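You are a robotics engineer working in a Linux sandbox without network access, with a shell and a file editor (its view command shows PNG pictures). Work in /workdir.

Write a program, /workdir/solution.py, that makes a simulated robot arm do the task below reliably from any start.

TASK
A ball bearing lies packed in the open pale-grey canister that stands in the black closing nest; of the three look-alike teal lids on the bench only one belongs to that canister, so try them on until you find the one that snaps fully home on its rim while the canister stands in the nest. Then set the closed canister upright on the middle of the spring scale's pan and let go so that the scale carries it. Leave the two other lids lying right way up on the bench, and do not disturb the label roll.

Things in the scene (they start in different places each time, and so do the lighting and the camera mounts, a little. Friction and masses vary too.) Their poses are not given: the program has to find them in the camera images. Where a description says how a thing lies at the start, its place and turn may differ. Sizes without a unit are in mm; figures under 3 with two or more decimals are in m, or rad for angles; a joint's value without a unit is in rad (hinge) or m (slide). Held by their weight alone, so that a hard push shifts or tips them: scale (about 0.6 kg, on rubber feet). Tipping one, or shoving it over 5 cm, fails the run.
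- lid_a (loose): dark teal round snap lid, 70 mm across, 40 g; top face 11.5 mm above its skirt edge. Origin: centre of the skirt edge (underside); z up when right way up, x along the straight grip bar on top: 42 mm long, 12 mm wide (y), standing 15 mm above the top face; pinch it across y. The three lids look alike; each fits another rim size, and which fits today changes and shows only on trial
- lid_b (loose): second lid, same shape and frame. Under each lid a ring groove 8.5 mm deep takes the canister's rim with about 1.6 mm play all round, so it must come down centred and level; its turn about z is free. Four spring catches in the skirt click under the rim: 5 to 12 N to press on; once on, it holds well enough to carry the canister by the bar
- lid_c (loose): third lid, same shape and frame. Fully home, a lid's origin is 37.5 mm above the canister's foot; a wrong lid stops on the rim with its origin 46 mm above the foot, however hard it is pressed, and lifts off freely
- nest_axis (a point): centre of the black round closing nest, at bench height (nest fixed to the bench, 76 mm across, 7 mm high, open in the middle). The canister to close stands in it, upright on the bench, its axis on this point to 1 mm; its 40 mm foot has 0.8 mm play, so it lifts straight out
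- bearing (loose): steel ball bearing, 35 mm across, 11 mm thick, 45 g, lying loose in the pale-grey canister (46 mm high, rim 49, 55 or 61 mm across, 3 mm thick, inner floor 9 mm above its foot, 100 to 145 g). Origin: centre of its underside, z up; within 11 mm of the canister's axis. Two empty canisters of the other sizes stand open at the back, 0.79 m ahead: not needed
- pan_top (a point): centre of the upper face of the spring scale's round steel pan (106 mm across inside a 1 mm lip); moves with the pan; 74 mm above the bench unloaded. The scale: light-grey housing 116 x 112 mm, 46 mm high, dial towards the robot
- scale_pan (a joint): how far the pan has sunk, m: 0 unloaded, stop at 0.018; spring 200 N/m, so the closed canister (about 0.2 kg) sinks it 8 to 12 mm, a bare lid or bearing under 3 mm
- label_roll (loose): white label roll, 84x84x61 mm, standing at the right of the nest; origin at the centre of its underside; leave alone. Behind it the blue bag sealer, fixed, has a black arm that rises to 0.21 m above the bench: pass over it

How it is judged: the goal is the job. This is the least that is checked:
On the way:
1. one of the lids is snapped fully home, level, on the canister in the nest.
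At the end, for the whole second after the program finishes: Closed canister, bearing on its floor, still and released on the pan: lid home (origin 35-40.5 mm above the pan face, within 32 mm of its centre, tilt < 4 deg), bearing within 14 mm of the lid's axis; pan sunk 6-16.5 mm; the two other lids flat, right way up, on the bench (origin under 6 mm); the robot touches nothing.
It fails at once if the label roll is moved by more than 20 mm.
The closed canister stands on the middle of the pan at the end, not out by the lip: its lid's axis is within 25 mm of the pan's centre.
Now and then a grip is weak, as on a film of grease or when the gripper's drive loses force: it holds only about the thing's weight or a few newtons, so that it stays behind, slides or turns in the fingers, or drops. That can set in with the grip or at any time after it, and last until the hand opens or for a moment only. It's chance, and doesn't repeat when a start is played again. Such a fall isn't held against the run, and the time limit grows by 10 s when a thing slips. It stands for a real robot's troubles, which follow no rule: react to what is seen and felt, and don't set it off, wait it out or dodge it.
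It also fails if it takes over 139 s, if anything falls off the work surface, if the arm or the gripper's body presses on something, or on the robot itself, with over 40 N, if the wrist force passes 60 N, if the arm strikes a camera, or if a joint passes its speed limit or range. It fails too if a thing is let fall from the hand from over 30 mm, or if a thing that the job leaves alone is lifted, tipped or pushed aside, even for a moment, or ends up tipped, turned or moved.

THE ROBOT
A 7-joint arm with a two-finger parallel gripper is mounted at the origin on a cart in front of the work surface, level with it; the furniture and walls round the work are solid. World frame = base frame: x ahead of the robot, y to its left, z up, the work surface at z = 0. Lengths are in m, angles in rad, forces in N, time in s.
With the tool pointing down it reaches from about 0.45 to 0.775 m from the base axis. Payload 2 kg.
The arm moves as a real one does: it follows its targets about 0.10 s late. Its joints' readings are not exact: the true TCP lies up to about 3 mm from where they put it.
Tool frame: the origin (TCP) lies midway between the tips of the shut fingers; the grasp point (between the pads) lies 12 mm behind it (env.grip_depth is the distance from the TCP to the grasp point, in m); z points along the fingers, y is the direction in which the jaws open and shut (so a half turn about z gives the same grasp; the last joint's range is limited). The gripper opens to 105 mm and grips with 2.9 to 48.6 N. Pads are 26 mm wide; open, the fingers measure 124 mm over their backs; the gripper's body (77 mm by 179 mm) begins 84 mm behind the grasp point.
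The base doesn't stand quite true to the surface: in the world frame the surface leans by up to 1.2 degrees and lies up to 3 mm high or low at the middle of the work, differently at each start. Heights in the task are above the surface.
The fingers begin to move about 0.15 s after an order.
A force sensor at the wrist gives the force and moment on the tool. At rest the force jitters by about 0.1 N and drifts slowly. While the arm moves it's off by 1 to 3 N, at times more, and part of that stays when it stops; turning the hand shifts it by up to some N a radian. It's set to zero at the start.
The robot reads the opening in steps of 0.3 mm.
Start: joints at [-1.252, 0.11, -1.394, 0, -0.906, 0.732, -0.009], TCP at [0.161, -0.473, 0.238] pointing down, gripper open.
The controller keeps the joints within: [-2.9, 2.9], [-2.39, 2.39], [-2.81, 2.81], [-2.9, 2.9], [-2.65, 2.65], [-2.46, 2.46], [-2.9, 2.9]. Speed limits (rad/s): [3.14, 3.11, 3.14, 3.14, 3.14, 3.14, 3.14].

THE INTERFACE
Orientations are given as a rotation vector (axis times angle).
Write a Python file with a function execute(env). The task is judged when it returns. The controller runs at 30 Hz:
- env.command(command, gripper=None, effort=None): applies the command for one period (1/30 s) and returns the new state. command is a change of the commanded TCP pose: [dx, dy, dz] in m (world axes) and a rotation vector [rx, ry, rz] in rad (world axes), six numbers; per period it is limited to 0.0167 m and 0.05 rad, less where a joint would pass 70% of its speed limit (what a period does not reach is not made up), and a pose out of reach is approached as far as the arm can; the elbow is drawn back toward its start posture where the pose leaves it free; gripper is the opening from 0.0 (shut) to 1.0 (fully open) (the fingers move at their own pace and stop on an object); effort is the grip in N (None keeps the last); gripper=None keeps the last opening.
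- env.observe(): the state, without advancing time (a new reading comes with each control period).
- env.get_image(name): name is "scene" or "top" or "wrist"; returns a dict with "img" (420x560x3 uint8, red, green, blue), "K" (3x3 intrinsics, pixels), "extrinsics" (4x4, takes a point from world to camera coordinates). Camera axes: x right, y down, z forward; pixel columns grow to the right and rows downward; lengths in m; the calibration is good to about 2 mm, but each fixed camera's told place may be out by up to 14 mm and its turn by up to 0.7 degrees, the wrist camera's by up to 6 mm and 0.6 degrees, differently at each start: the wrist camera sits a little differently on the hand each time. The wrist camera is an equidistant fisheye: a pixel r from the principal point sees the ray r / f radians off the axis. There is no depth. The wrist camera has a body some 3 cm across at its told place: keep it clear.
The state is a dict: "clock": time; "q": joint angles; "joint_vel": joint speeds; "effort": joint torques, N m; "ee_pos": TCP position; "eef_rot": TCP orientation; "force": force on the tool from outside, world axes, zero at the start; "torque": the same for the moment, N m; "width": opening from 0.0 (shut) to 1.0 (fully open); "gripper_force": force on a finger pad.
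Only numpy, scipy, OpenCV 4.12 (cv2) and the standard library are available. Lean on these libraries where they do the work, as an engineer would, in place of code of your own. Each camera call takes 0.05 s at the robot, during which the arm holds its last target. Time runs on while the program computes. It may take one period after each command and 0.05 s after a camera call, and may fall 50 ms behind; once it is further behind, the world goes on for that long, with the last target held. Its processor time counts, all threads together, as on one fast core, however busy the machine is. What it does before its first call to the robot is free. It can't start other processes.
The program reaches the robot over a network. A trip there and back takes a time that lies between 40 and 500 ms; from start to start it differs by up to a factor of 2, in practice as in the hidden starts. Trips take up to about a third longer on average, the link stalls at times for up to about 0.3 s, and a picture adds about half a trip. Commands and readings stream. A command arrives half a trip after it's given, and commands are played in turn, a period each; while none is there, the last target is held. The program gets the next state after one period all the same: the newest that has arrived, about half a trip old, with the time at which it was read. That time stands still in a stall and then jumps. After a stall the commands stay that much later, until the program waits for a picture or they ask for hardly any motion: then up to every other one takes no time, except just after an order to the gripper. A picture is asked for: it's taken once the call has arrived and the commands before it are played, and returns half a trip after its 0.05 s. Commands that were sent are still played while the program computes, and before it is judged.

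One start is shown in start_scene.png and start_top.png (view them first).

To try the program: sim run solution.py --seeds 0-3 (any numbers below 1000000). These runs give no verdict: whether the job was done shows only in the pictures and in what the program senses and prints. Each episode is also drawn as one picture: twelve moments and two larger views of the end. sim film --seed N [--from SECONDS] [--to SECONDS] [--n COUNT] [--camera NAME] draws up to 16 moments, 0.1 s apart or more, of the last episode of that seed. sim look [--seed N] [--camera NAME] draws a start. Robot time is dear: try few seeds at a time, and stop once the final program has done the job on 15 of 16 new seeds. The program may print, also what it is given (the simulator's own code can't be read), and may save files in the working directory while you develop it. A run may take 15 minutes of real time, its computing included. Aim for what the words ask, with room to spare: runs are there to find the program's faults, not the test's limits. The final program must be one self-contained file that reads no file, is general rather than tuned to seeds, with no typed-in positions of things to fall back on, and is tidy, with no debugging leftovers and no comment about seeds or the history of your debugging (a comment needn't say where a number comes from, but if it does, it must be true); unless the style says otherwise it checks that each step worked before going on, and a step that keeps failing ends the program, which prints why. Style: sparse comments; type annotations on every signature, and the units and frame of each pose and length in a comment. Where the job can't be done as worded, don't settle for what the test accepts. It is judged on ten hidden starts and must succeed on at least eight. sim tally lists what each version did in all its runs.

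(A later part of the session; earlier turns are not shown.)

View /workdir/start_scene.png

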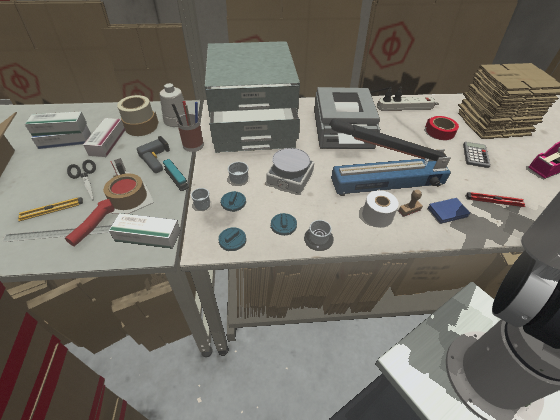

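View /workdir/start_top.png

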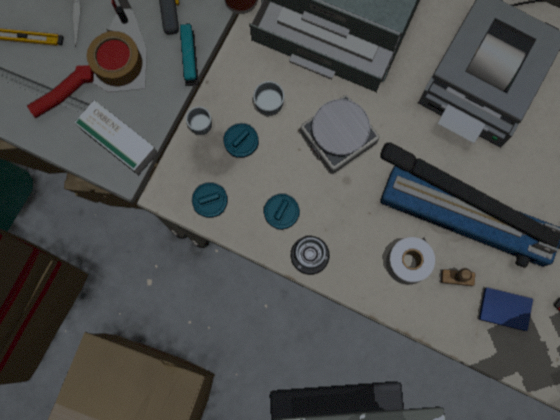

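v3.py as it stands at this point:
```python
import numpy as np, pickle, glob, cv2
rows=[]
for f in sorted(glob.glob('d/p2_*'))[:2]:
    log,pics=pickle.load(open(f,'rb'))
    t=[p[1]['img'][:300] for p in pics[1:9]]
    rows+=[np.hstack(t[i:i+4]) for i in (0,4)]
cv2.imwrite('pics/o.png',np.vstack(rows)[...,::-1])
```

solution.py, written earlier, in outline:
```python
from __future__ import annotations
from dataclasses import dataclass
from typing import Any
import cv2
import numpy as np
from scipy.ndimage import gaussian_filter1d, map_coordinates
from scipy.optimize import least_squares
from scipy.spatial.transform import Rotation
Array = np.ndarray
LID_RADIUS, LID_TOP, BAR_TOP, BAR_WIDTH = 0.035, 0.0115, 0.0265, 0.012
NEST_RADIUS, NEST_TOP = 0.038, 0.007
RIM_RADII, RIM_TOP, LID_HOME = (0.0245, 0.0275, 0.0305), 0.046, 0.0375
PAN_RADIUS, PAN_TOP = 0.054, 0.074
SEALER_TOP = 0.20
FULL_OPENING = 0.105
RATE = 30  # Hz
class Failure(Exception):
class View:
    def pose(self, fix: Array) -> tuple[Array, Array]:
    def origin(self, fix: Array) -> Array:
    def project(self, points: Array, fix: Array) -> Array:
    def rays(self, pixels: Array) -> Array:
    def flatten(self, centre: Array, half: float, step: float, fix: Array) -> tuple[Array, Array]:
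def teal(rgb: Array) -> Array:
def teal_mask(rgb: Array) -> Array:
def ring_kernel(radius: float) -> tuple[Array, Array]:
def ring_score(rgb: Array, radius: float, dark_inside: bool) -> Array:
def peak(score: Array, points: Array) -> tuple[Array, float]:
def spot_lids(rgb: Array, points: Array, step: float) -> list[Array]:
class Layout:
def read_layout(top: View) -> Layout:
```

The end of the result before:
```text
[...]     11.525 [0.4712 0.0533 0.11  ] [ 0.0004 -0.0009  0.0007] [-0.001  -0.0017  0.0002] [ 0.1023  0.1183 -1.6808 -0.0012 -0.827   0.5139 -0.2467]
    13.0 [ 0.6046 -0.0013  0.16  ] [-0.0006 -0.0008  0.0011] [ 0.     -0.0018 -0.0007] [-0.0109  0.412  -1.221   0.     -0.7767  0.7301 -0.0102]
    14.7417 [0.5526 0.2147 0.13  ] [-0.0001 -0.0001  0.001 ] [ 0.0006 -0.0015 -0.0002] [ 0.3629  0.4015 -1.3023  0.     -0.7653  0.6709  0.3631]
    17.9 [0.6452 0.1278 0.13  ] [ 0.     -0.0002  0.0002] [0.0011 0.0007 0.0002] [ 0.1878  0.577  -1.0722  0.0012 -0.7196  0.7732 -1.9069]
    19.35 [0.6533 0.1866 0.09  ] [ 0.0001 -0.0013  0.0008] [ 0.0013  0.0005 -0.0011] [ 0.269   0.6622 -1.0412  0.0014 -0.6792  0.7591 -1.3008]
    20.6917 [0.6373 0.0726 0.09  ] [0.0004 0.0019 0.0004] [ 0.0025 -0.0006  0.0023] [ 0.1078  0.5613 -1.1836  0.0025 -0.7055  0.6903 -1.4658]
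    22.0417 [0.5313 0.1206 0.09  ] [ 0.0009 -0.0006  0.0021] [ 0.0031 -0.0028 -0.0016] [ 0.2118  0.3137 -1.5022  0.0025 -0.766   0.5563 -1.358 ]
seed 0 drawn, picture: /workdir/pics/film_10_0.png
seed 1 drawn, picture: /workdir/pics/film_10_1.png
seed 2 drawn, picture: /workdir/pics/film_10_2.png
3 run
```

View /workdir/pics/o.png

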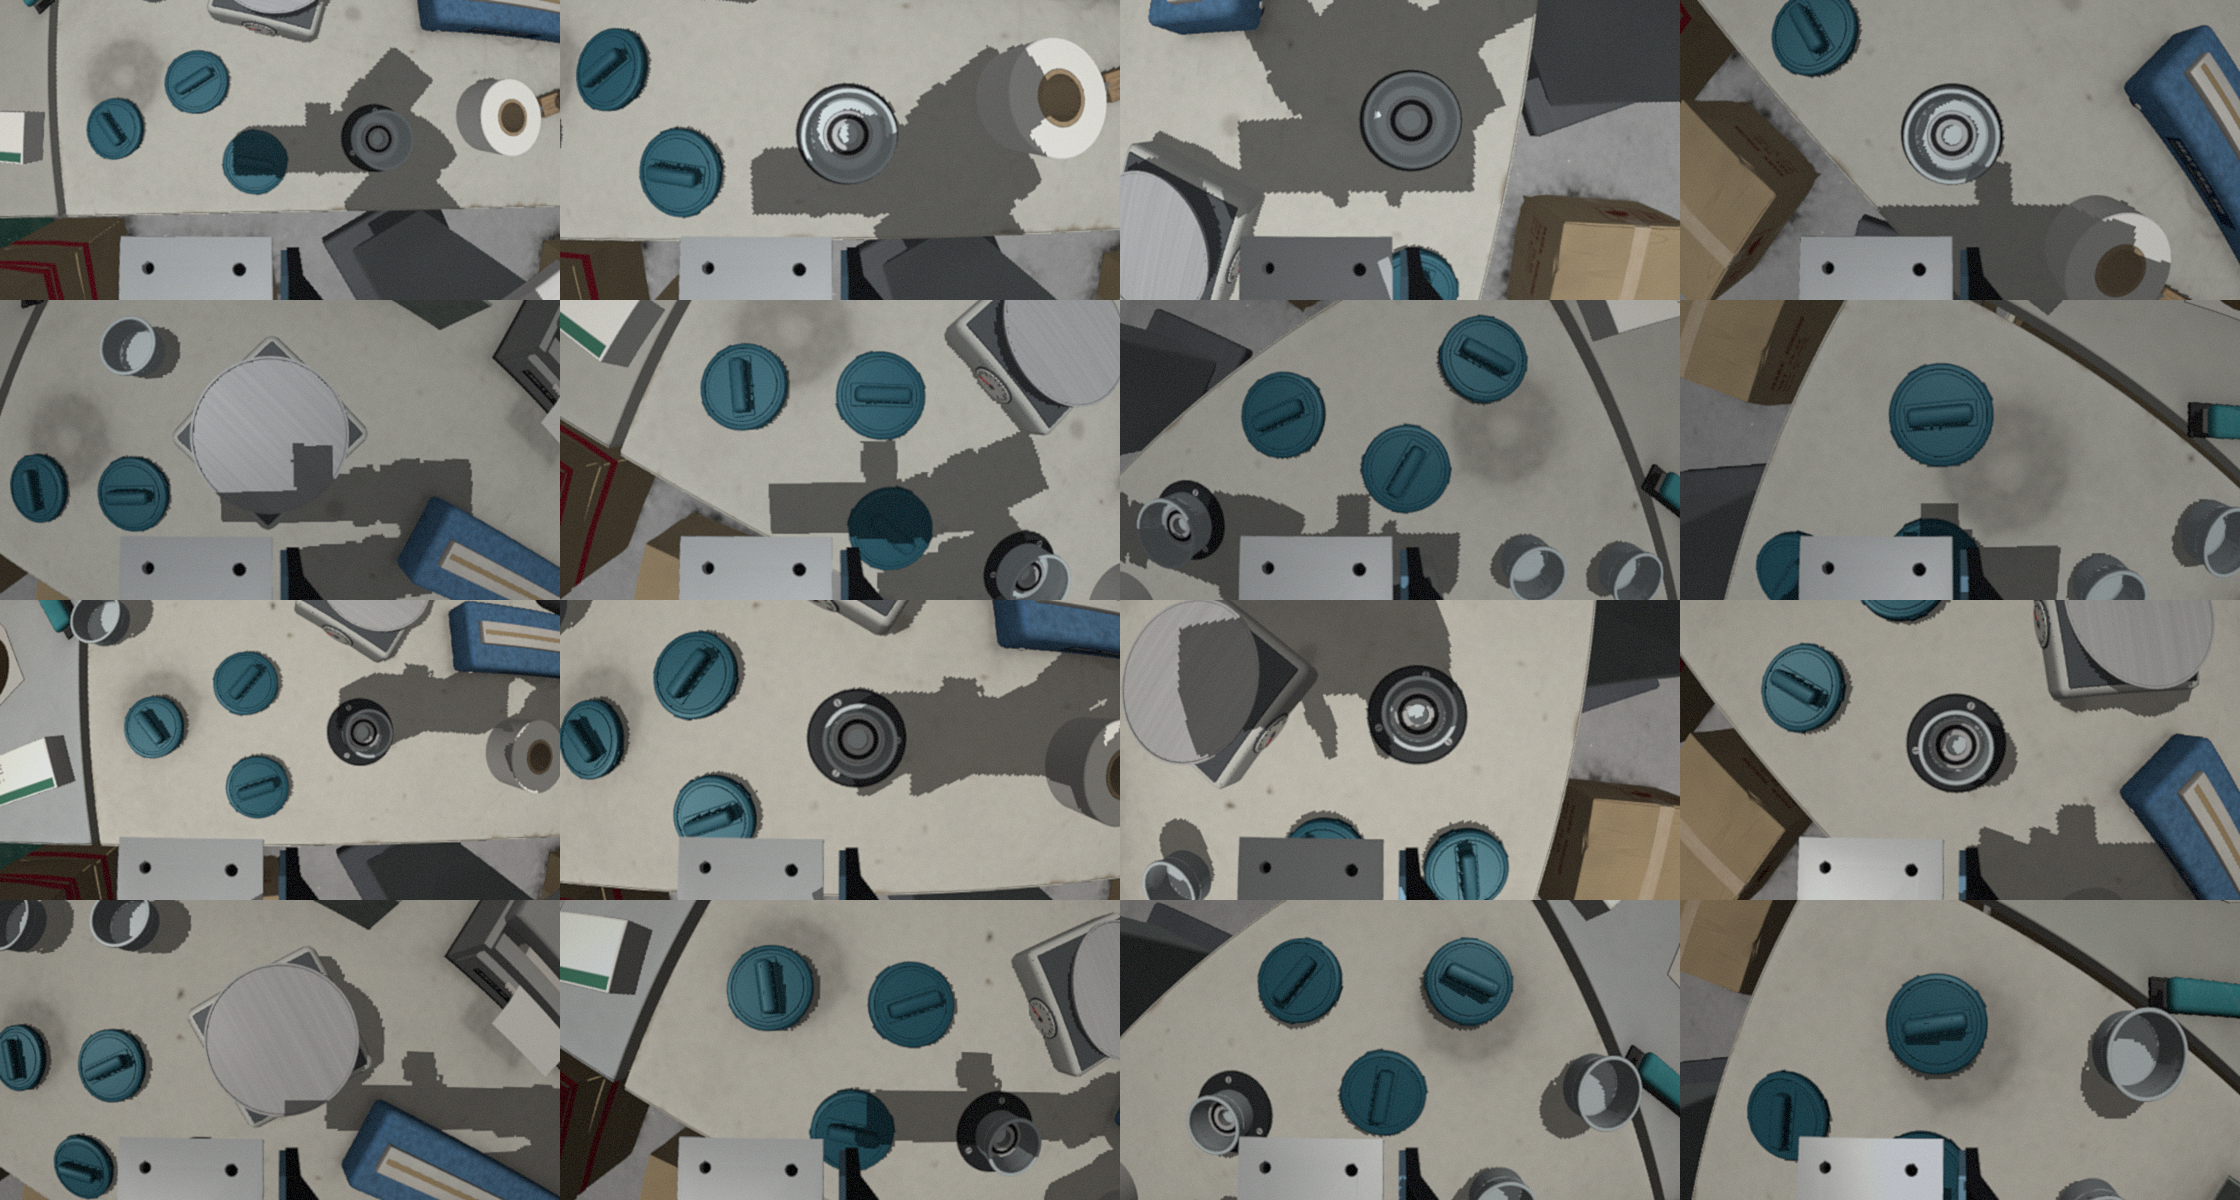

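```bash
cd /workdir; cat > v3.py <<'E'
import numpy as np, pickle, glob, cv2
rows=[]
for f in sorted(glob.glob('d/p2_*')):
    log,pics=pickle.load(open(f,'rb'))
    t=[cv2.resize(p[1]['img'][60:195,215:355],None,fx=4,fy=4,interpolation=cv2.INTER_CUBIC) for p in pics[2:5]]
    t.append(cv2.resize(pics[5][1]['img'][20:236,165:381],(540,540),interpolation=cv2.INTER_CUBIC))
    rows+=[np.hstack(t)]
cv2.imwrite('pics/o.png',(255*(np.vstack(rows)[...,::-1]/255)**0.7).astype(np.uint8))
E
python3 v3.py
```

View /workdir/pics/o.png

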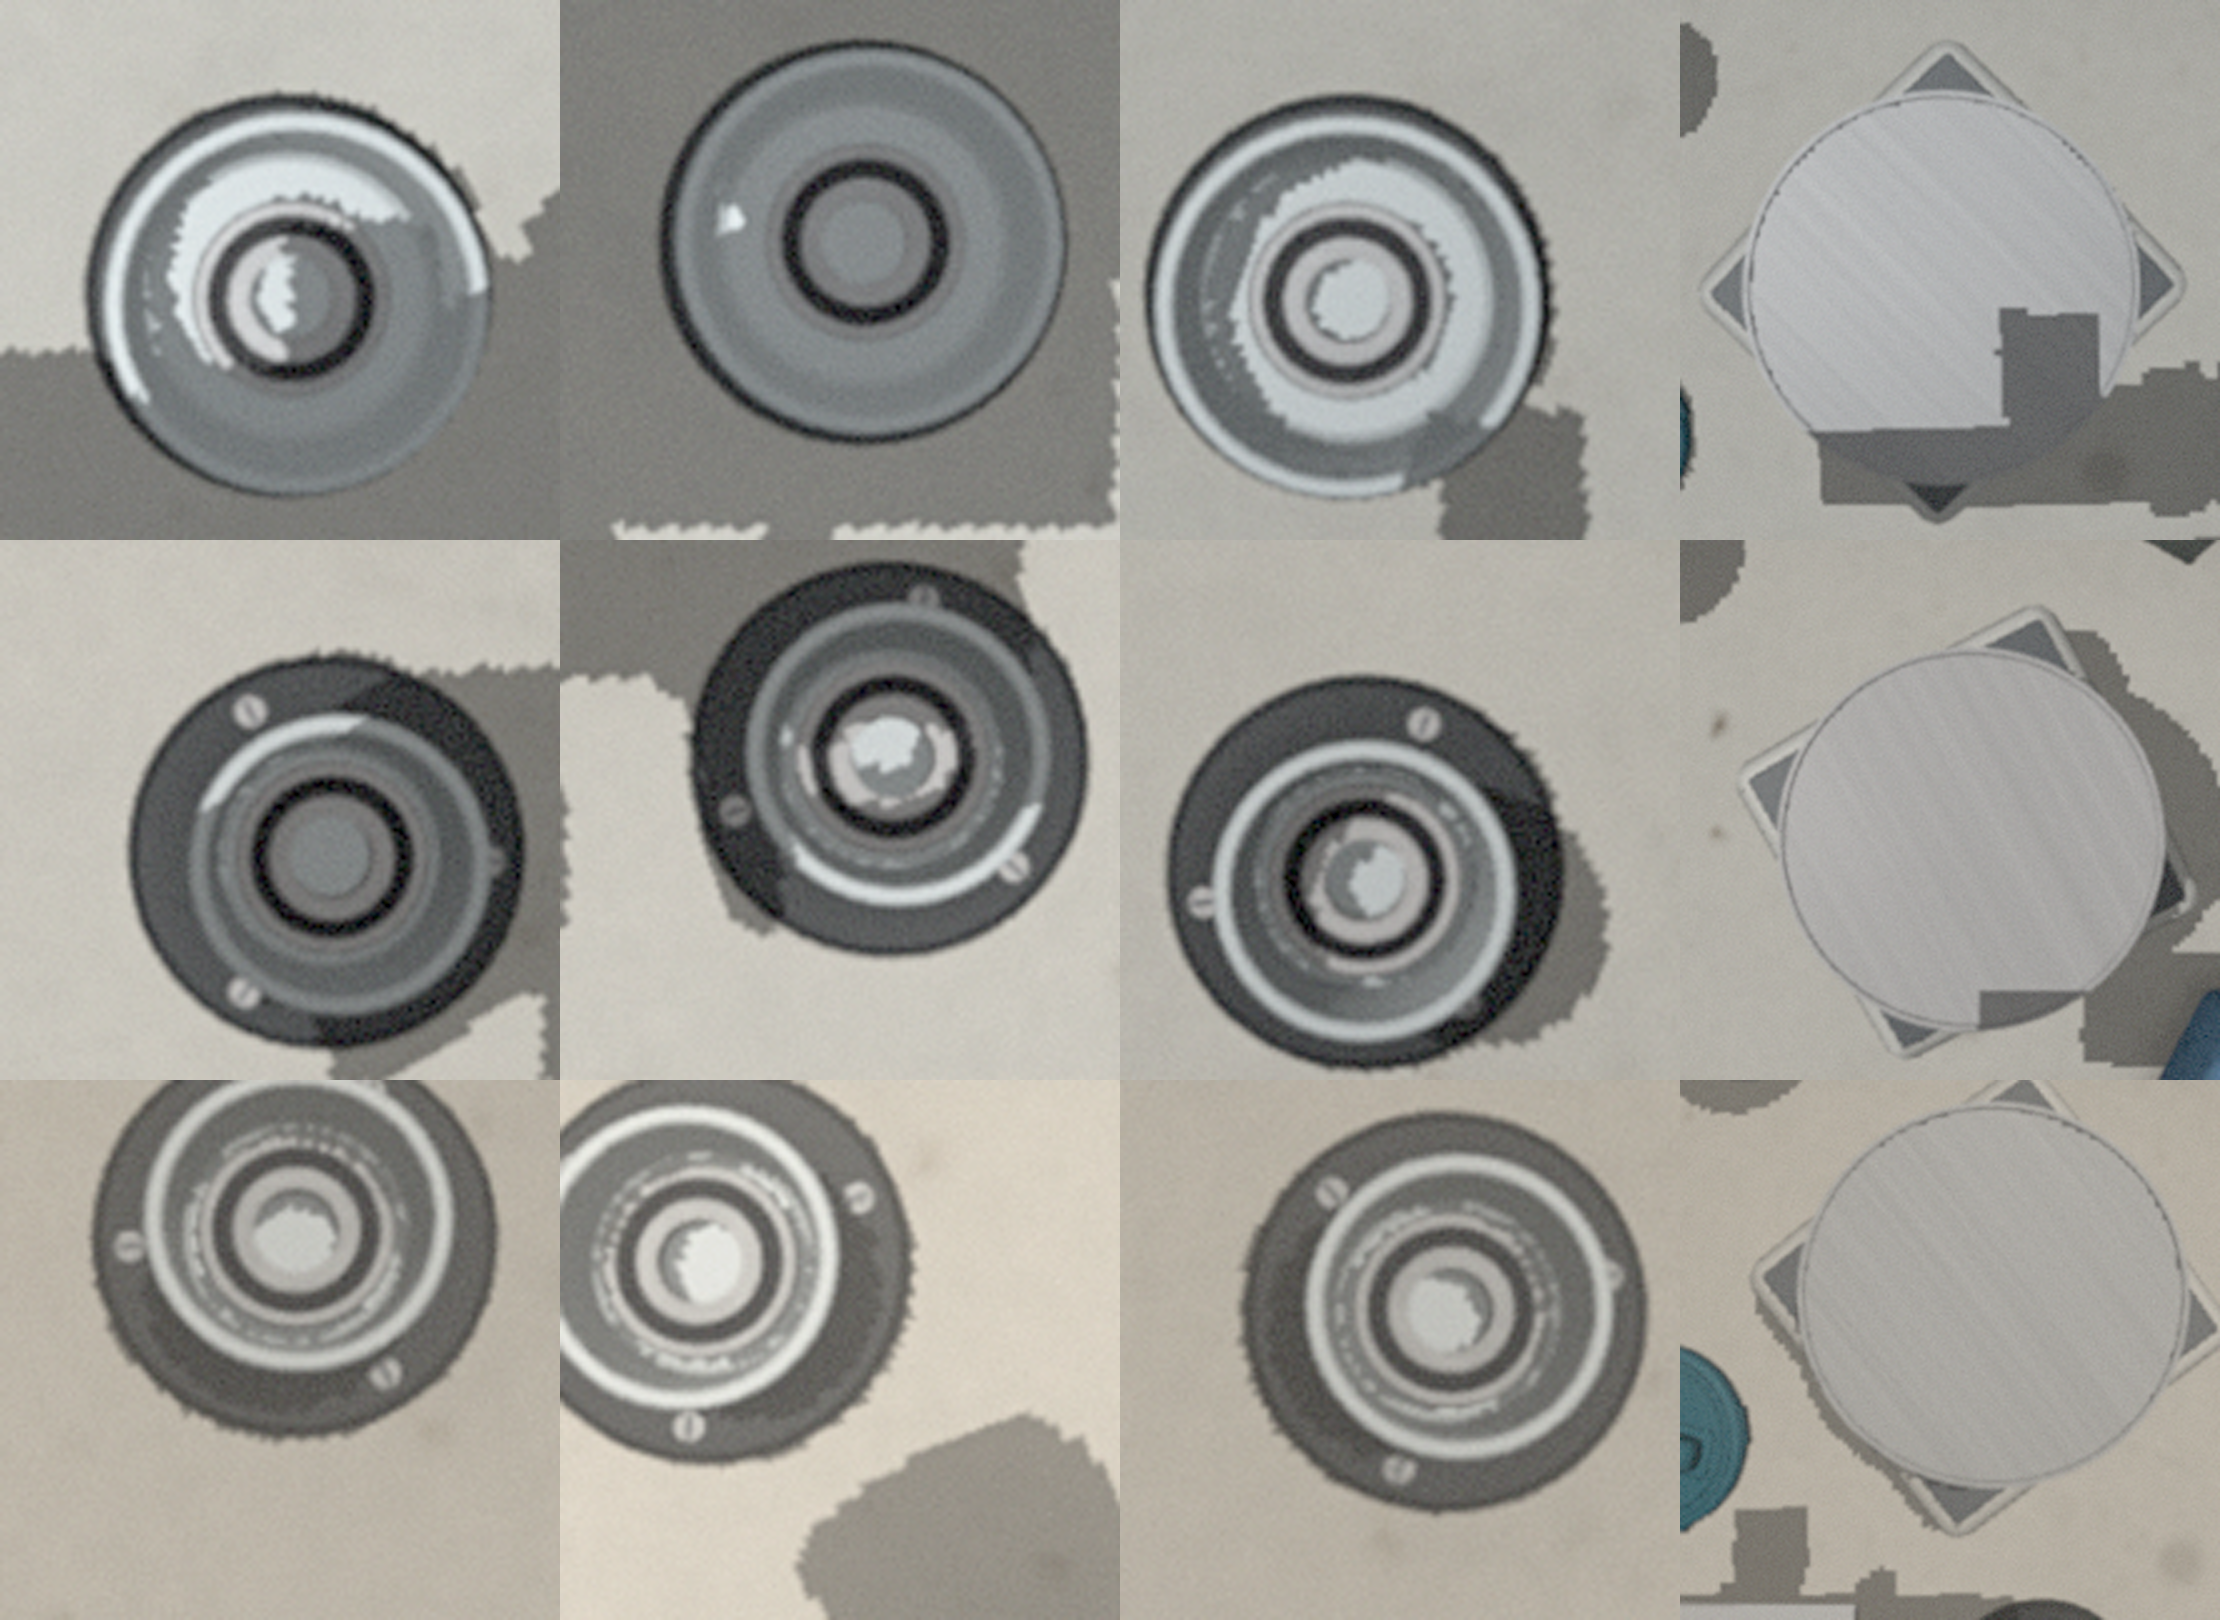

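```bash
cd /workdir; cat >> solution.py <<'E'


# ---------------------------------------------------------------- round outlines

@dataclass(frozen=True)
class Shape:
    """An upright cylinder's outline, m above the thing's origin."""
    radius: float
    near_edge: float  # height of the outline on the side that faces the camera
    far_edge: float
    colour: tuple[float, float, float]  # red, green, blue weights that are higher inside than outside


LID = Shape(LID_RADIUS, 0.0, 0.010, (-1.0, 0.5, 0.5))
NEST = Shape(NEST_RADIUS, 0.0, NEST_TOP, (-0.33, -0.33, -0.33))
RIMS = [Shape(radius, RIM_TOP, RIM_TOP, (0.33, 0.33, 0.33)) for radius in RIM_RADII]


@dataclass
class Outline:
    """Edge points of one thing in one wrist picture."""
    view: View
    shape: Shape
    rays: Array  # camera frame
    heights: Array  # m above the thing's origin
    contrast: Array  # brightness step across the edge, as a share of the brightness

    def misfit(self, origin: Array, axis: Array, fix: Array) -> Array:
        """How far each edge point lies outside the shape if it stands at `origin` along `axis`, m."""
        turn, shift = self.view.pose(fix)
        eye, rays = -turn.T @ shift - origin, self.rays @ turn
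        along = (self.heights - eye @ axis) / (rays @ axis)
        radial = eye + along[:, None] * rays - self.heights[:, None] * axis
        return np.linalg.norm(radial, axis=1) - self.shape.radius

    def keep(self, chosen: Array) -> Outline:
        return Outline(self.view, self.shape, self.rays[chosen], self.heights[chosen], self.contrast[chosen])


EDGE_POINTS = 96


def unobstructed(pixels: Array) -> Array:
    """Which wrist pixels lie in the picture and clear of the hand and its bracket."""
    column, row = pixels[..., 0], pixels[..., 1]
    hand = (row > 320) | ((row > 229) & (column < 335))
    return ~hand & (column > 2) & (column < 557) & (row > 2)


def trace(view: View, fix: Array, shape: Shape, origin: Array, axis: Array, band: float) -> Outline:
    """The steepest edge within `band` m of where the shape's outline is expected."""
    bearing = np.linspace(0, 2 * np.pi, EDGE_POINTS, endpoint=False)
    outward = np.stack([np.cos(bearing), np.sin(bearing), np.zeros_like(bearing)], axis=1)
    outward -= np.outer(outward @ axis, axis)
    outward /= np.linalg.norm(outward, axis=1, keepdims=True)
    facing = outward @ (view.origin(fix) - origin) > shape.radius
    heights = np.where(facing, shape.near_edge, shape.far_edge)
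    step = 0.0001
    radii = shape.radius + np.arange(-band, band + step, step)
    pixels = view.project(origin + heights[:, None, None] * axis + radii[:, None] * outward[:, None], fix)
    colours = cv2.remap(view.rgb, pixels.astype(np.float32), None, cv2.INTER_CUBIC)
    fall = -gaussian_filter1d(colours @ np.array(shape.colour), 4, axis=1, order=1, mode="nearest")
    rows, at = np.arange(EDGE_POINTS), fall.argmax(axis=1)
    steepness, edge = fall[rows, at], pixels[rows, at]
    good = unobstructed(edge) & (steepness > 0.3) & (at > 4) & (at < len(radii) - 5)
    contrast = steepness / (colours[rows, at].mean(axis=1) + 10)
    return Outline(view, shape, view.rays(edge), heights, contrast).keep(good)


def locate(view: View, fix: Array, shape: Shape, guess: Array, axis: Array,
           band: float = 0.005) -> tuple[Array, Outline] | None:
    """Origin of the shape near `guess` and its edge points, or None if it is not there."""
    origin = guess
    for width in (band, 0.0025, 0.0015):
        outline = trace(view, fix, shape, origin, axis, width)
        if len(outline.rays) < 24:
            return None

        def misfit(place: Array) -> Array:
            return np.append(outline.misfit(place, axis, fix), 0.05 * (place - guess) @ axis) * 1000

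        origin = least_squares(misfit, origin, loss="cauchy", f_scale=width * 150, x_scale=0.001, max_nfev=15).x
    outline = outline.keep(np.abs(outline.misfit(origin, axis, fix)) < 0.0005)
    return (origin, outline) if len(outline.rays) >= 24 else None


def find_lids(view: View, fix: Array, around: Array, half: float, axis: Array) -> list[tuple[Array, Outline]]:
    """Origins and outlines of the lids in the square round `around`, nearest to it first."""
    step = 0.002
    spots = spot_lids(*view.flatten(around + 0.006 * axis, half, step, fix), step)
    found = [locate(view, fix, LID, spot - 0.006 * axis, axis) for spot in spots]
    return sorted((lid for lid in found if lid), key=lambda lid: np.linalg.norm(lid[0] - around))


def find_nest(view: View, fix: Array, around: Array, axis: Array) -> tuple[Array, Outline] | None:
    step = 0.001
    rgb, points = view.flatten(around + NEST_TOP * axis, 0.085, step, fix)
    close = np.linalg.norm(points - around, axis=-1) < 0.04
    spot, _ = peak(ring_score(rgb, NEST_RADIUS / step, True) * close, points)
    return locate(view, fix, NEST, spot - NEST_TOP * axis, axis, 0.003)


def find_rim(view: View, fix: Array, nest: Array, axis: Array) -> tuple[Array, Outline] | None:
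    """The canister's foot and rim outline: of the three sizes, the one that stands out best from the nest."""
    found = [locate(view, fix, shape, nest, axis, 0.0025) for shape in RIMS]
    found = [rim for rim in found if rim and abs((rim[0] - nest) @ axis) < 0.010]
    return max(found, key=lambda rim: rim[1].contrast.sum(), default=None)


@dataclass
class Bench:
    """The bench plane: its height (m) at the world point `anchor` and its slopes along x and y."""
    anchor: Array
    plane: Array

    @property
    def up(self) -> Array:
        normal = np.append(-self.plane[1:], 1.0)
        return normal / np.linalg.norm(normal)

    def point(self, xy: Array, height: float = 0.0) -> Array:
        """The world point `height` m above the bench point at x, y."""
        z = self.plane[0] + self.plane[1:] @ (xy[:2] - self.anchor)
        return np.append(xy[:2], z) + height * self.up

    def height(self, point: Array) -> float:
        return float((point - self.point(point)) @ self.up)


def adjust(sightings: list[tuple[int, Outline]], places: Array) -> tuple[Array, Bench, Array]:
    """Fit the wrist camera's mounting error, the bench and the places (x, y) of things on it to all outlines."""
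    anchor = places.mean(axis=0)
    spread = np.array([0.004] * 3 + [0.006] * 3 + [0.003, 0.012, 0.012])

    def misfit(x: Array) -> Array:
        bench, xy = Bench(anchor, x[6:9]), x[9:].reshape(-1, 2)
        up = bench.up
        edges = [outline.misfit(bench.point(xy[thing]), up, x[:6]) for thing, outline in sightings]
        return np.concatenate([np.concatenate(edges) / 0.001, x[:9] / spread])

    x = least_squares(misfit, np.append(np.zeros(9), places), method="lm", x_scale=0.001).x
    return x[:6], Bench(anchor, x[6:9]), x[9:].reshape(-1, 2)
E
cat > v5.py <<'E'
import pickle,glob,time,numpy as np,dataclasses,solution
from solution import *
np.set_printoptions(precision=2, suppress=True,linewidth=200)
Z=np.array([0,0,1.]);F=np.zeros(6)
ALL=[]
for f in sorted(glob.glob('d/p2_*')):
    log,pics=pickle.load(open(f,'rb'))
    V=[View(im['img'].astype(np.float32),im['K'],im['extrinsics'],n=='wrist') for n,im,s in pics]
    L=read_layout(V[0]); S=[]
    t=time.time()
    for k,v in enumerate(V[1:],1):
        for o,ol in find_lids(v,F,np.append(np.mean(L.lids,0),0),0.17,Z):
            if len(ol.rays)>50: S.append((k,int(np.argmin([np.linalg.norm(o[:2]-l) for l in L.lids])),ol))
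        if k<=4:
            o,ol=find_nest(v,F,np.append(L.nest,0),Z); S.append((k,3,ol))
            if k>1: o,ol=find_rim(v,F,o,Z); S.append((k,4,ol))
    print('t',time.time()-t);t=time.time()
    P=np.array(L.lids+[L.nest]*2)
    fix,b,xy=adjust([s[1:] for s in S],P);print('t',time.time()-t)
    print('fix',fix*1000,'plane',b.plane*1000,'rim-nest',(xy[4]-xy[3])*1000)
    for k,i,ol in S:
        r=least_squares(lambda p:ol.misfit(p,b.up,fix)*1000,b.point(xy[i]))
        print(k,i,ol.shape.radius,len(ol.rays),(r.x-b.point(xy[i]))*1000,'rms %.2f mean %.2f'%(r.fun.std(),1000*ol.misfit(b.point(xy[i]),b.up,fix).mean()))
    ALL.append((S,P))
    for sub in [(1,2,7),(1,2,3,7),(1,2,4,7),(1,2,4,6,7),(1,2,6,7)]:
        f2,b2,x2=adjust([s[1:] for s in S if s[0] in sub],P); print(sub,(f2-fix)*1000,(b2.plane-b.plane)*1000,(x2[4]-xy[4])*1000)
pickle.dump(ALL,open('d/all.pk','wb'))
E
python3 v5.py
```

```text
scores 0.6332587003707886 0.5722789764404297
t 0.9038918018341064
t 0.2894468307495117
fix [  1.76   4.15  -1.15  -0.56  -6.26 -15.36] plane [-0.02 -1.39  5.18] rim-nest [0.64 0.06]
1 1 0.035 79 [ 1.93  1.08 -9.56] rms 0.23 mean -0.81
1 0 0.035 79 [ 2.16  3.37 -8.91] rms 0.27 mean -0.77
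1 2 0.035 76 [-0.43  0.7  -9.13] rms 0.22 mean -0.77
1 3 0.038 63 [-0.55 -1.15 -3.27] rms 0.24 mean -0.40
2 1 0.035 70 [ 3.49  3.52 -6.26] rms 0.20 mean -0.65
2 2 0.035 77 [ 0.79  2.68 -4.91] rms 0.21 mean -0.59
2 3 0.038 82 [-0.11 -0.17 -0.38] rms 0.21 mean -0.08
2 4 0.0305 94 [ 0.03 -0.09 -0.34] rms 0.17 mean -0.04
3 3 0.038 95 [-0.13  0.37 -1.98] rms 0.12 mean -0.26
3 4 0.0305 96 [-0.11 -0.17  1.41] rms 0.11 mean 0.18
4 2 0.035 59 [ 1.06  2.89 -4.7 ] rms 0.20 mean -0.68
4 3 0.038 92 [ 0.09  0.25 -1.15] rms 0.16 mean -0.14
4 4 0.0305 93 [ 0.1   0.24 -0.25] rms 0.16 mean -0.02
5 1 0.035 69 [-1.85  3.36 -6.51] rms 0.23 mean -0.65
5 0 0.035 73 [-1.66  6.95 -7.54] rms 0.27 mean -0.56
6 1 0.035 76 [ 0.32 -1.3  -5.1 ] rms 0.18 mean -0.57
6 0 0.035 79 [ 0.46  0.59 -3.93] rms 0.19 mean -0.49
6 2 0.035 53 [-1.38 -1.3  -3.41] rms 0.23 mean -0.24
7 1 0.035 78 [ 0.56 -0.64 -4.68] rms 0.19 mean -0.53
7 0 0.035 75 [ 0.78  1.29 -3.94] rms 0.17 mean -0.43
7 2 0.035 79 [-1.82 -1.13 -6.05] rms 0.24 mean -0.68
8 0 0.035 76 [-0.24 -0.51 -2.15] rms 0.14 mean -0.28
9 1 0.035 74 [-0.31  0.06 -3.22] rms 0.15 mean -0.43
9 2 0.035 78 [-2.79 -0.32 -4.74] rms 0.24 mean -0.54
10 1 0.035 79 [ 2.18  0.18 -4.18] rms 0.20 mean -0.50
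10 2 0.035 73 [ 0.05 -0.02 -3.5 ] rms 0.16 mean -0.47
(1, 2, 7) [-4.54  2.01  2.37  5.46  9.32  7.67] [ 0.03  2.   -9.01] [ 0.16 -2.67]
(1, 2, 3, 7) [-1.3   0.22  1.37  1.67  3.42 -0.91] [  0.45   1.49 -12.6 ] [-0.33 -0.85]
(1, 2, 4, 7) [-2.5  -1.04  1.2  -1.77  6.39 -1.36] [ 0.48  1.14 -9.36] [-0.24 -1.2 ]
(1, 2, 4, 6, 7) [-0.37  0.12  0.18  0.7   1.28 -1.  ] [-0.01 -3.74 -6.72] [-0.06 -0.3 ]
(1, 2, 6, 7) [-0.03  0.66  0.6   2.07  0.07 -0.23] [  0.19  -2.89 -11.97] [ 0.21 -0.75]
scores 0.7504016160964966 0.6287715435028076
t 1.023512840270996
t 0.3056621551513672
fix [-0.28  4.55  3.24  1.62  3.57 -5.54] plane [-1.68  9.13  8.46] rim-nest [ 0.36 -0.05]
1 1 0.035 73 [ 0.95  0.03 -8.49] rms 0.22 mean -0.72
1 0 0.035 71 [ 1.4   2.82 -9.4 ] rms 0.22 mean -0.82
1 2 0.035 79 [-1.09  1.02 -8.25] rms 0.23 mean -0.70
1 3 0.038 88 [-0.96 -1.29 -5.42] rms 0.20 mean -0.52
2 1 0.035 76 [ 2.56  2.52 -7.37] rms 0.20 mean -0.86
2 0 0.035 62 [ 1.99  3.95 -5.24] rms 0.23 mean -0.67
2 3 0.038 94 [-0.06 -0.05 -2.29] rms 0.13 mean -0.30
2 4 0.0245 90 [ 0.14 -0.2   2.26] rms 0.12 mean 0.23
3 3 0.038 91 [-0.2   0.27 -2.5 ] rms 0.12 mean -0.32
3 4 0.0245 94 [ 0.05 -0.05  2.27] rms 0.13 mean 0.23
4 2 0.035 76 [ 0.15  2.98 -4.5 ] rms 0.21 mean -0.44
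4 3 0.038 92 [ 0.01  0.21 -2.37] rms 0.15 mean -0.31
4 4 0.0245 95 [0.27 0.29 2.34] rms 0.09 mean 0.23
5 1 0.035 80 [-0.92  4.27 -6.7 ] rms 0.21 mean -0.55
5 0 0.035 56 [-0.73  6.82 -6.95] rms 0.22 mean -1.03
6 1 0.035 79 [ 0.12 -1.83 -5.36] rms 0.18 mean -0.56
6 0 0.035 77 [ 0.23  0.2  -3.79] rms 0.20 mean -0.49
7 0 0.035 79 [ 0.48  0.82 -3.53] rms 0.21 mean -0.39
7 1 0.035 64 [ 0.45 -1.39 -5.83] rms 0.15 mean -0.70
7 2 0.035 79 [-1.72 -0.56 -5.39] rms 0.22 mean -0.60
8 0 0.035 75 [-0.35 -0.56 -2.22] rms 0.16 mean -0.29
9 1 0.035 77 [-0.36  0.28 -3.19] rms 0.17 mean -0.42
9 2 0.035 75 [-2.19  0.74 -3.32] rms 0.20 mean -0.35
10 0 0.035 59 [ 2.43  1.02 -4.51] rms 0.20 mean -0.51
10 1 0.035 76 [ 2.   -1.15 -4.63] rms 0.24 mean -0.54
10 2 0.035 82 [ 0.17 -0.39 -1.87] rms 0.17 mean -0.25
(1, 2, 7) [-4.51  0.72  2.47  2.28 10.08  5.61] [-0.79 -0.08  5.58] [-0.49 -1.94]
(1, 2, 3, 7) [-1.29  0.21  1.44  1.3   3.32  0.36] [-0.23  3.51 -6.37] [-0.25 -0.68]
(1, 2, 4, 7) [-3.1  -1.65  0.96 -3.83  8.42 -2.06] [-0.31 -9.64  6.27] [-0.99 -0.71]
(1, 2, 4, 6, 7) [-1.2  -0.66  0.41 -1.51  3.57 -1.4 ] [-0.16 -3.7   0.32] [-0.36 -0.31]
(1, 2, 6, 7) [-0.83  0.02  1.15  0.45  2.15 -0.57] [-0.31  8.88 -7.9 ] [ 0.24 -0.98]
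scores 0.7223060131072998 0.6248709559440613
t 0.9275045394897461
t 0.2372455596923828
fix [ -5.3    2.62   1.46  -1.09   0.47 -13.71] plane [ -1.58 -13.68  -2.54] rim-nest [ 0.46 -0.28]
1 1 0.035 73 [ 1.87  0.76 -8.71] rms 0.22 mean -0.71
1 0 0.035 71 [ 1.97  3.03 -9.26] rms 0.24 mean -0.77
1 2 0.035 74 [-0.72  1.57 -9.15] rms 0.22 mean -0.78
1 3 0.038 77 [-0.02 -1.   -3.04] rms 0.21 mean -0.30
2 1 0.035 79 [ 2.41  3.01 -5.97] rms 0.19 mean -0.71
2 3 0.038 89 [ 0.01 -0.19 -1.72] rms 0.13 mean -0.22
2 4 0.0245 95 [-0.01 -0.11  0.81] rms 0.09 mean 0.08
3 3 0.038 90 [-0.13  0.01 -1.56] rms 0.15 mean -0.22
3 4 0.0245 95 [-0.22  0.04  1.11] rms 0.09 mean 0.11
4 2 0.035 82 [ 0.13  3.64 -4.89] rms 0.21 mean -0.53
4 3 0.038 94 [ 0.19  0.11 -1.75] rms 0.15 mean -0.23
4 4 0.0245 95 [0.11 0.22 0.77] rms 0.09 mean 0.08
5 1 0.035 77 [-1.18  3.58 -8.37] rms 0.20 mean -0.83
5 0 0.035 73 [-1.    6.15 -8.25] rms 0.25 mean -0.74
6 0 0.035 75 [ 0.78 -0.01 -3.77] rms 0.21 mean -0.45
6 1 0.035 70 [ 0.48 -1.37 -3.45] rms 0.19 mean -0.34
7 2 0.035 79 [-0.52 -0.5  -2.21] rms 0.21 mean -0.27
8 0 0.035 74 [ 0.02 -0.27 -1.3 ] rms 0.19 mean -0.17
9 2 0.035 79 [-1.5   0.12 -2.48] rms 0.21 mean -0.27
10 0 0.035 79 [ 1.59  0.37 -2.56] rms 0.22 mean -0.29
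10 1 0.035 82 [ 1.6  -0.93 -2.8 ] rms 0.21 mean -0.32
(1, 2, 7) [-2.15  3.25  3.62  8.87  2.27 10.82] [ -0.45   4.77 -11.69] [ 1.58 -2.4 ]
(1, 2, 3, 7) [-0.44 -0.04  1.93  1.33  1.19 -0.08] [-0.01 -5.84 -8.71] [-0.38 -0.62]
(1, 2, 4, 7) [-1.85 -0.65  1.15 -0.61  5.09 -0.3 ] [  0.28 -16.36   1.95] [-0.89 -0.51]
(1, 2, 4, 6, 7) [-0.19 -0.59  0.41 -1.1   0.34 -1.99] [ 0.16 -2.8  -3.5 ] [-0.29 -0.33]
(1, 2, 6, 7) [-0.24 -0.06  1.74  0.17 -0.36 -2.59] [ -0.2   16.26 -18.05] [ 0.72 -1.54]
```

```bash
cd /workdir; cat > v6.py <<'E'
import pickle,numpy as np
from solution import *
np.set_printoptions(precision=2, suppress=True,linewidth=200)
ALL=pickle.load(open('d/all.pk','rb'))
names='lidR lidNear lidFar nestR nestNear nestFar rimR f k1 lidpx nestpx'.split()
def mod(ol,i,g):
    sh=ol.shape; h=ol.heights.copy(); far=h>0
    if i<3: r=sh.radius+g[0]; h=h+np.where(far,g[2],g[1])
    elif i==3: r=sh.radius+g[3]; h=h+np.where(far,g[5],g[4])
    else: r=sh.radius+g[6]
    a=np.arccos(ol.rays[:,2:]); d=ol.rays[:,:2]/np.sin(a); a=a*(1+g[7]+g[8]*a*a)
    return Outline(ol.view,Shape(r,0,0,None),np.c_[d*np.sin(a),np.cos(a)],h,None)
def run(free,show=False):
  def un(x):
    g=np.zeros(11); g[free]=x[:len(free)]; return g,x[len(free):].reshape(len(ALL),-1)
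  def res(x):
    g,X=un(x); out=[]
    for (S,P),y in zip(ALL,X):
        b=Bench(P.mean(0),y[6:9]); xy=y[9:].reshape(-1,2)
        out+=[mod(ol,i,g).misfit(b.point(xy[i]),b.up,y[:6])*1000 for k,i,ol in S]+[y[:9]/np.array([4,4,4,6,6,6,3,12,12])*1000]
    return np.concatenate(out)
  r=least_squares(res,np.r_[np.zeros(len(free)),np.concatenate([np.r_[np.zeros(9),P.ravel()] for S,P in ALL])],method='lm',x_scale=.001)
  g,X=un(r.x); print(r.fun.std(),{names[i]:round(g[i]*1000,2) for i in free}); print(X[:,:9]*1000)
  if show:
    for (S,P),y in zip(ALL,X):
        b=Bench(P.mean(0),y[6:9]); xy=y[9:].reshape(-1,2);print((xy[4]-xy[3])*1000)
        for k,i,ol in S:
            o=mod(ol,i,g);r=least_squares(lambda p:o.misfit(p,b.up,y[:6])*1000,b.point(xy[i]))
            r2=least_squares(lambda p:o.misfit(b.point(p),b.up,y[:6])*1000,xy[i])
            print(k,i,(r.x-b.point(xy[i]))*1000,(r2.x-xy[i])*1000,'%.2f'%r.fun.std())
run([0,1,2]);run([0,1,2,3,6]);run([0,1,2,3,6,7]);run([0,1,2,3,4,5,6,7,8],True)
E
python3 v6.py
```

```text
0.29202173333535425 {'lidR': np.float64(-0.72), 'lidNear': np.float64(3.49), 'lidFar': np.float64(2.16)}
[[  1.29   3.98  -0.77  -0.44  -4.15 -14.79  -0.03  -4.13  11.7 ]
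 [ -0.72   4.49   2.96   1.48   5.47  -4.52  -2.27   2.01  14.2 ]
 [ -5.34   2.58   1.54  -0.59   1.   -13.31  -2.04 -14.92  -0.87]]
0.265345244634205 {'lidR': np.float64(-0.71), 'lidNear': np.float64(1.5), 'lidFar': np.float64(0.16), 'nestR': np.float64(-0.44), 'rimR': np.float64(-0.04)}
[[  1.47   4.21  -1.91  -0.53  -4.69 -15.06   0.7   -3.85  11.54]
 [ -0.55   4.7    1.76   1.28   4.95  -4.75  -1.45   1.71  13.03]
 [ -5.06   2.77   0.41  -0.79   0.2  -13.7   -1.17 -14.52  -2.15]]
0.26505203018363904 {'lidR': np.float64(-0.71), 'lidNear': np.float64(1.2), 'lidFar': np.float64(-0.12), 'nestR': np.float64(-0.47), 'rimR': np.float64(-0.07), 'f': np.float64(1.29)}
[[  1.55   4.3   -2.35  -0.28  -4.97 -15.05   0.92  -3.63  12.07]
 [ -0.48   4.78   1.3    1.48   4.69  -4.71  -1.24   2.01  13.27]
 [ -4.99   2.87  -0.02  -0.49  -0.04 -13.71  -0.94 -14.27  -1.83]]
0.2628480245073218 {'lidR': np.float64(-0.73), 'lidNear': np.float64(1.82), 'lidFar': np.float64(0.68), 'nestR': np.float64(-0.4), 'nestNear': np.float64(1.06), 'nestFar': np.float64(0.13), 'rimR': np.float64(0.01), 'f': np.float64(-0.32), 'k1': np.float64(2.72)}
[[  1.54   4.23  -1.78  -0.31  -4.95 -14.92   0.52  -2.82  11.93]
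 [ -0.52   4.67   1.94   1.35   4.79  -4.48  -1.6    1.7   14.71]
 [ -5.09   2.77   0.58  -0.62   0.27 -13.54  -1.28 -15.08  -0.94]]
[0.49 0.16]
1 1 [ 0.39  0.32 -2.04] [-0.02  0.04] 0.22
1 0 [ 0.17  0.36 -1.31] [-0.13 -0.18] 0.26
1 2 [-0.01  0.3  -2.41] [0.17 0.03] 0.22
1 3 [ 0.29 -0.01  0.63] [ 0.21 -0.1 ] 0.24
2 1 [ 0.02  0.04 -0.21] [-0.1  -0.07] 0.19
2 2 [-0.19 -0.05 -0.18] [-0.21 -0.13] 0.20
2 3 [-0.1  -0.21  1.79] [-0.15 -0.16] 0.20
2 4 [-0.04 -0.02 -1.07] [ 0.02 -0.02] 0.17
3 3 [0.08 0.12 0.21] [0.08 0.12] 0.12
3 4 [ 0.04 -0.18  0.68] [ 0.02 -0.16] 0.11
4 2 [-0.1   0.04  0.25] [-0.08  0.15] 0.20
4 3 [-0.06  0.09  1.05] [-0.11  0.1 ] 0.16
4 4 [-0.07  0.19 -0.95] [-0.03  0.19] 0.16
5 1 [-0.13  0.4  -0.53] [-0.03  0.17] 0.21
5 0 [-0.05  1.25 -1.02] [0.14 0.45] 0.23
6 1 [ 0.09 -0.22 -0.61] [ 0.05 -0.15] 0.18
6 0 [-0.1  -0.26  0.17] [-0.08 -0.22] 0.18
6 2 [0.45 0.16 1.46] [ 0.1  -0.16] 0.21
7 1 [ 0.22 -0.05 -0.3 ] [ 0.19 -0.02] 0.19
7 0 [ 0.05 -0.01 -0.  ] [ 0.05 -0.02] 0.15
7 2 [-0.13 -0.17 -0.98] [ 0.16 -0.03] 0.22
8 0 [ 0.09 -0.02  0.6 ] [ 0.06 -0.02] 0.14
9 1 [0.05 0.09 0.32] [0.04 0.09] 0.15
9 2 [-0.18  0.03 -0.31] [-0.02  0.05] 0.20
10 1 [-0.07 -0.04 -0.14] [-0.13 -0.04] 0.18
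10 2 [-0.09  0.03 -0.04] [-0.09  0.03] 0.16
[-0.04  0.06]
1 1 [ 0.14  0.01 -1.11] [-0.02 -0.03] 0.21
1 0 [ 0.25  0.68 -1.73] [-0.04  0.08] 0.21
1 2 [-0.25  0.3  -2.06] [ 0.04 -0.04] 0.23
1 3 [-0.27 -0.4  -2.25] [ 0.03 -0.07] 0.19
2 1 [ 0.43  0.57 -1.63] [-0.11  0.09] 0.16
2 0 [-0.55 -0.69  0.66] [-0.31 -0.24] 0.22
2 3 [-0.04 -0.07 -0.8 ] [ 0.02 -0.07] 0.13
2 4 [ 0.   -0.15  0.71] [-0.05 -0.16] 0.12
3 3 [-0.02  0.04 -0.95] [0.02 0.03] 0.12
3 4 [ 0.14 -0.07  0.8 ] [ 0.1  -0.07] 0.13
4 2 [-0.08  0.3  -0.23] [-0.07  0.19] 0.19
4 3 [-0.13  0.11 -0.87] [-0.06  0.11] 0.14
4 4 [0.01 0.23 0.83] [-0.05  0.22] 0.09
5 1 [ 0.07  0.39 -0.19] [0.1 0.3] 0.22
5 0 [ 0.1   0.46 -0.33] [0.13 0.21] 0.23
6 1 [ 0.02 -0.45 -0.34] [ 0.01 -0.38] 0.17
6 0 [-0.07 -0.31  0.7 ] [-0.01 -0.16] 0.19
7 0 [-0.01  0.02  0.79] [0.08 0.16] 0.20
7 1 [ 0.18 -0.33 -0.91] [ 0.15 -0.18] 0.14
7 2 [-0.16 -0.15 -1.04] [ 0.15 -0.1 ] 0.21
8 0 [ 0.27 -0.05  1.04] [ 0.19 -0.06] 0.16
9 1 [0.04 0.22 0.7 ] [-0.01  0.19] 0.17
9 2 [ 0.23 -0.05  0.45] [0.01 0.03] 0.20
10 0 [-0.1   0.01 -0.04] [-0.12  0.  ] 0.20
10 1 [-0.12 -0.02 -0.05] [-0.14 -0.01] 0.21
10 2 [-0.06 -0.08  0.97] [-0.13 -0.1 ] 0.16
[ 0.4  -0.29]
1 1 [ 0.34  0.22 -1.04] [0.13 0.12] 0.22
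1 0 [ 0.07  0.37 -1.17] [-0.2  -0.02] 0.23
1 2 [-0.35  0.45 -2.09] [-0.16  0.04] 0.21
1 3 [0.19 0.23 0.7 ] [0.16 0.07] 0.21
2 1 [-0.15 -0.11 -0.18] [-0.22 -0.2 ] 0.17
2 3 [-0.12 -0.09  0.16] [-0.11 -0.1 ] 0.13
2 4 [-0.01 -0.08 -0.29] [-0.02 -0.07] 0.09
3 3 [-0.02  0.03  0.32] [0.   0.01] 0.15
3 4 [ 0.07 -0.06  0.01] [ 0.07 -0.06] 0.09
4 2 [-0.1  -0.32  0.5 ] [-0.11 -0.01] 0.20
4 3 [-0.04  0.04  0.1 ] [-0.04  0.04] 0.15
4 4 [-0.05  0.11 -0.36] [-0.06  0.13] 0.09
5 1 [-0.02  1.01 -2.32] [0.23 0.19] 0.19
5 0 [ 0.02  1.02 -1.31] [0.14 0.17] 0.23
6 0 [-0.14 -0.33  1.07] [ 0.06 -0.18] 0.20
6 1 [-0.18  0.19  1.58] [ 0.06 -0.14] 0.19
7 2 [0.85 0.19 2.47] [0.24 0.02] 0.20
8 0 [0.2  0.2  2.29] [0.24 0.07] 0.19
9 2 [ 0.85 -0.18  1.82] [ 0.01 -0.05] 0.22
10 0 [-1.41 -0.35  2.3 ] [-0.26 -0.03] 0.22
10 1 [-1.08  0.48  2.03] [-0.15  0.02] 0.21
```

```bash
cd /workdir; sed -i 's/^LID = Shape(LID_RADIUS, 0.0, 0.010,/LID = Shape(0.0343, 0.0013, 0.0102,/; s/^NEST = Shape(NEST_RADIUS, 0.0,/NEST = Shape(0.0376, 0.0005,/; s/\[0.004\] \* 3 + \[0.006\] \* 3/[0.004] * 3 + [0.008] * 3/' solution.py
sed -i 's/for sub in .*/for sub in [(1,2,7),(1,2,3,7),(1,2,4,7),(1,2,4,6,7),(1,2,5,7),(1,2,5,7,8),(1,2,4,5,7),(1,2,3,5,7)]:/' v5.py; python3 v5.py | grep -v rms
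cat >> solution.py <<'E'


def bar_direction(view: View, fix: Array, origin: Array, axis: Array) -> float:
    """Bearing of a lid's grip bar from world x, between 0 and pi."""
    step = 0.0005
    rgb, points = view.flatten(origin + 0.021 * axis, 0.024, step, fix)
    grey = np.log(cv2.GaussianBlur(rgb[..., 1:].mean(axis=-1), (0, 0), 1.2) + 5)
    gy, gx = np.gradient(grey)
    weight = 1 / (np.hypot(gx, gy) + 0.03)
    x, y = np.moveaxis((points - points.mean(axis=(0, 1)))[..., :2], -1, 0)

    def score(bearing: float) -> float:
        c, s = np.cos(bearing), np.sin(bearing)
        flanks = (np.abs(c * x + s * y) < 0.017) & (np.abs(np.abs(c * y - s * x) - 0.007) < 0.004)
        return float(np.mean(((np.abs(c * gy - s * gx) - np.abs(c * gx + s * gy)) * weight)[flanks]))

    return float(max(np.radians(np.arange(0, 180, 1.5)), key=score))
E
cat > v7.py <<'E'
import pickle,numpy as np
from solution import *
ALL=pickle.load(open('d/all.pk','rb'))
for S,P in ALL:
    fix,b,xy=adjust([s[1:] for s in S],P)
    for i in range(3): print([(k,round(float(np.degrees(bar_direction(ol.view,fix,b.point(xy[i]),b.up))))) for k,j,ol in S if j==i])
E
python3 v7.py
```

```text
scores 0.6332587003707886 0.5722789764404297
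t 0.8270161151885986
t 0.23079419136047363
fix [  1.53   4.21  -1.83  -0.52  -4.91 -15.22] plane [ 0.67 -3.25 11.17] rim-nest [0.48 0.14]
(1, 2, 7) [-0.23  1.17  1.23  3.38 -0.08  2.5 ] [ 0.4  -1.14 -4.53] [ 0.44 -0.62]
(1, 2, 3, 7) [-0.06  0.06  0.87  0.77  0.29 -1.02] [ 0.47 -0.05 -5.57] [-0.01 -0.39]
(1, 2, 4, 7) [-0.12 -0.59  0.73 -0.75  0.74 -2.84] [ 0.45  0.05 -4.42] [-0.18 -0.15]
(1, 2, 4, 6, 7) [ 0.23  0.01  0.5   0.56 -0.22 -1.57] [ 0.34 -1.58 -2.15] [-0.05  0.08]
(1, 2, 5, 7) [ 0.33  1.91  1.29  5.1  -1.81  4.36] [ 0.52 -1.61 -2.63] [ 0.82 -0.5 ]
(1, 2, 5, 7, 8) [ 0.43  1.43  0.91  3.76 -1.74  2.97] [ 0.33 -1.29 -2.02] [ 0.65 -0.32]
(1, 2, 4, 5, 7) [-0.16  0.24  0.45  0.83  0.19  0.42] [ 0.18  0.24 -1.19] [ 0.13 -0.06]
(1, 2, 3, 5, 7) [ 0.17  0.42  0.59  1.28 -0.77  1.03] [ 0.28  0.2  -2.41] [ 0.11 -0.37]
scores 0.7504016160964966 0.6287715435028076
t 0.9542441368103027
t 0.26531076431274414
fix [-0.49  4.72  1.83  1.35  4.71 -4.8 ] plane [-1.46  3.01 12.55] rim-nest [ 0.03 -0.02]
(1, 2, 7) [-0.64  0.33  1.45  1.38  1.24  1.63] [ 0.38 -0.1   0.23] [ 0.04 -0.57]
(1, 2, 3, 7) [-0.13 -0.    1.22  0.66  0.38 -0.33] [ 0.47  0.49 -1.66] [-0.01 -0.3 ]
(1, 2, 4, 7) [-0.47 -1.12  0.88 -2.15  1.95 -3.82] [ 0.48 -2.79  1.43] [-0.54 -0.02]
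(1, 2, 4, 6, 7) [-0.02 -0.45  0.73 -0.58  0.59 -2.16] [ 0.55 -0.38  0.25] [-0.19  0.09]
(1, 2, 5, 7) [ 0.16  0.63  1.13  1.96 -0.95  2.12] [ 0.54  4.24 -4.28] [ 0.5  -0.54]
(1, 2, 5, 7, 8) [ 0.28  0.6   0.92  1.78 -1.07  1.58] [ 0.44  3.87 -3.32] [ 0.48 -0.42]
(1, 2, 4, 5, 7) [-0.22 -0.17  0.48 -0.18  0.49 -0.05] [ 0.26 -0.08 -0.92] [-0.07 -0.09]
(1, 2, 3, 5, 7) [ 0.22  0.23  0.93  0.99 -0.91  1.01] [ 0.43  4.54 -4.35] [ 0.29 -0.46]
scores 0.7223060131072998 0.6248709559440613
t 0.965691328048706
t 0.22231411933898926
fix [ -5.     2.73   0.37  -0.94   0.03 -13.75] plane [ -1.23 -15.73  -1.15] rim-nest [ 0.36 -0.27]
(1, 2, 7) [ 1.17  2.12  1.83  5.77 -3.76  5.11] [ 0.68 -8.47 -1.88] [ 0.94 -0.13]
(1, 2, 3, 7) [ 0.21 -0.11  1.21  0.38 -0.3  -1.72] [ 0.69 -4.37 -2.47] [-0.13 -0.25]
(1, 2, 4, 7) [ 0.22 -0.59  1.04 -0.74 -0.08 -2.52] [ 0.72 -4.99 -1.61] [-0.42  0.  ]
(1, 2, 4, 6, 7) [ 0.45 -0.24  0.8  -0.05 -0.7  -1.74] [ 0.74 -2.29 -0.64] [-0.17  0.17]
(1, 2, 5, 7) [ 1.14  2.46  2.08  6.72 -4.12  5.78] [ 0.69 -4.38 -4.21] [ 1.24 -0.37]
(1, 2, 5, 7, 8) [ 0.72  1.48  1.44  4.12 -2.05  3.31] [ 0.72 -5.15 -0.04] [ 0.71 -0.05]
(1, 2, 4, 5, 7) [ 0.06  0.22  1.07  1.36 -0.38  0.67] [ 0.51 -3.88 -1.31] [-0.07 -0.02]
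(1, 2, 3, 5, 7) [ 0.25  0.28  1.22  1.54 -1.06  1.15] [ 0.54 -2.95 -2.24] [ 0.02 -0.27]
[(1, 178), (5, 165), (6, 3), (7, 3), (8, 3)]
[(1, 88), (2, 87), (5, 90), (6, 88), (7, 88), (9, 88), (10, 90)]
[(1, 46), (2, 50), (4, 48), (6, 80), (7, 50), (9, 48), (10, 50)]
[(1, 6), (2, 10), (5, 2), (6, 6), (7, 6), (8, 7), (10, 6)]
[(1, 108), (2, 111), (5, 110), (6, 110), (7, 110), (9, 110), (10, 110)]
[(1, 78), (4, 76), (7, 78), (9, 75), (10, 76)]
[(1, 142), (5, 144), (6, 147), (8, 147), (10, 144)]
[(1, 74), (2, 76), (5, 72), (6, 74), (10, 74)]
[(1, 24), (4, 21), (6, 22), (7, 21), (9, 22)]
```

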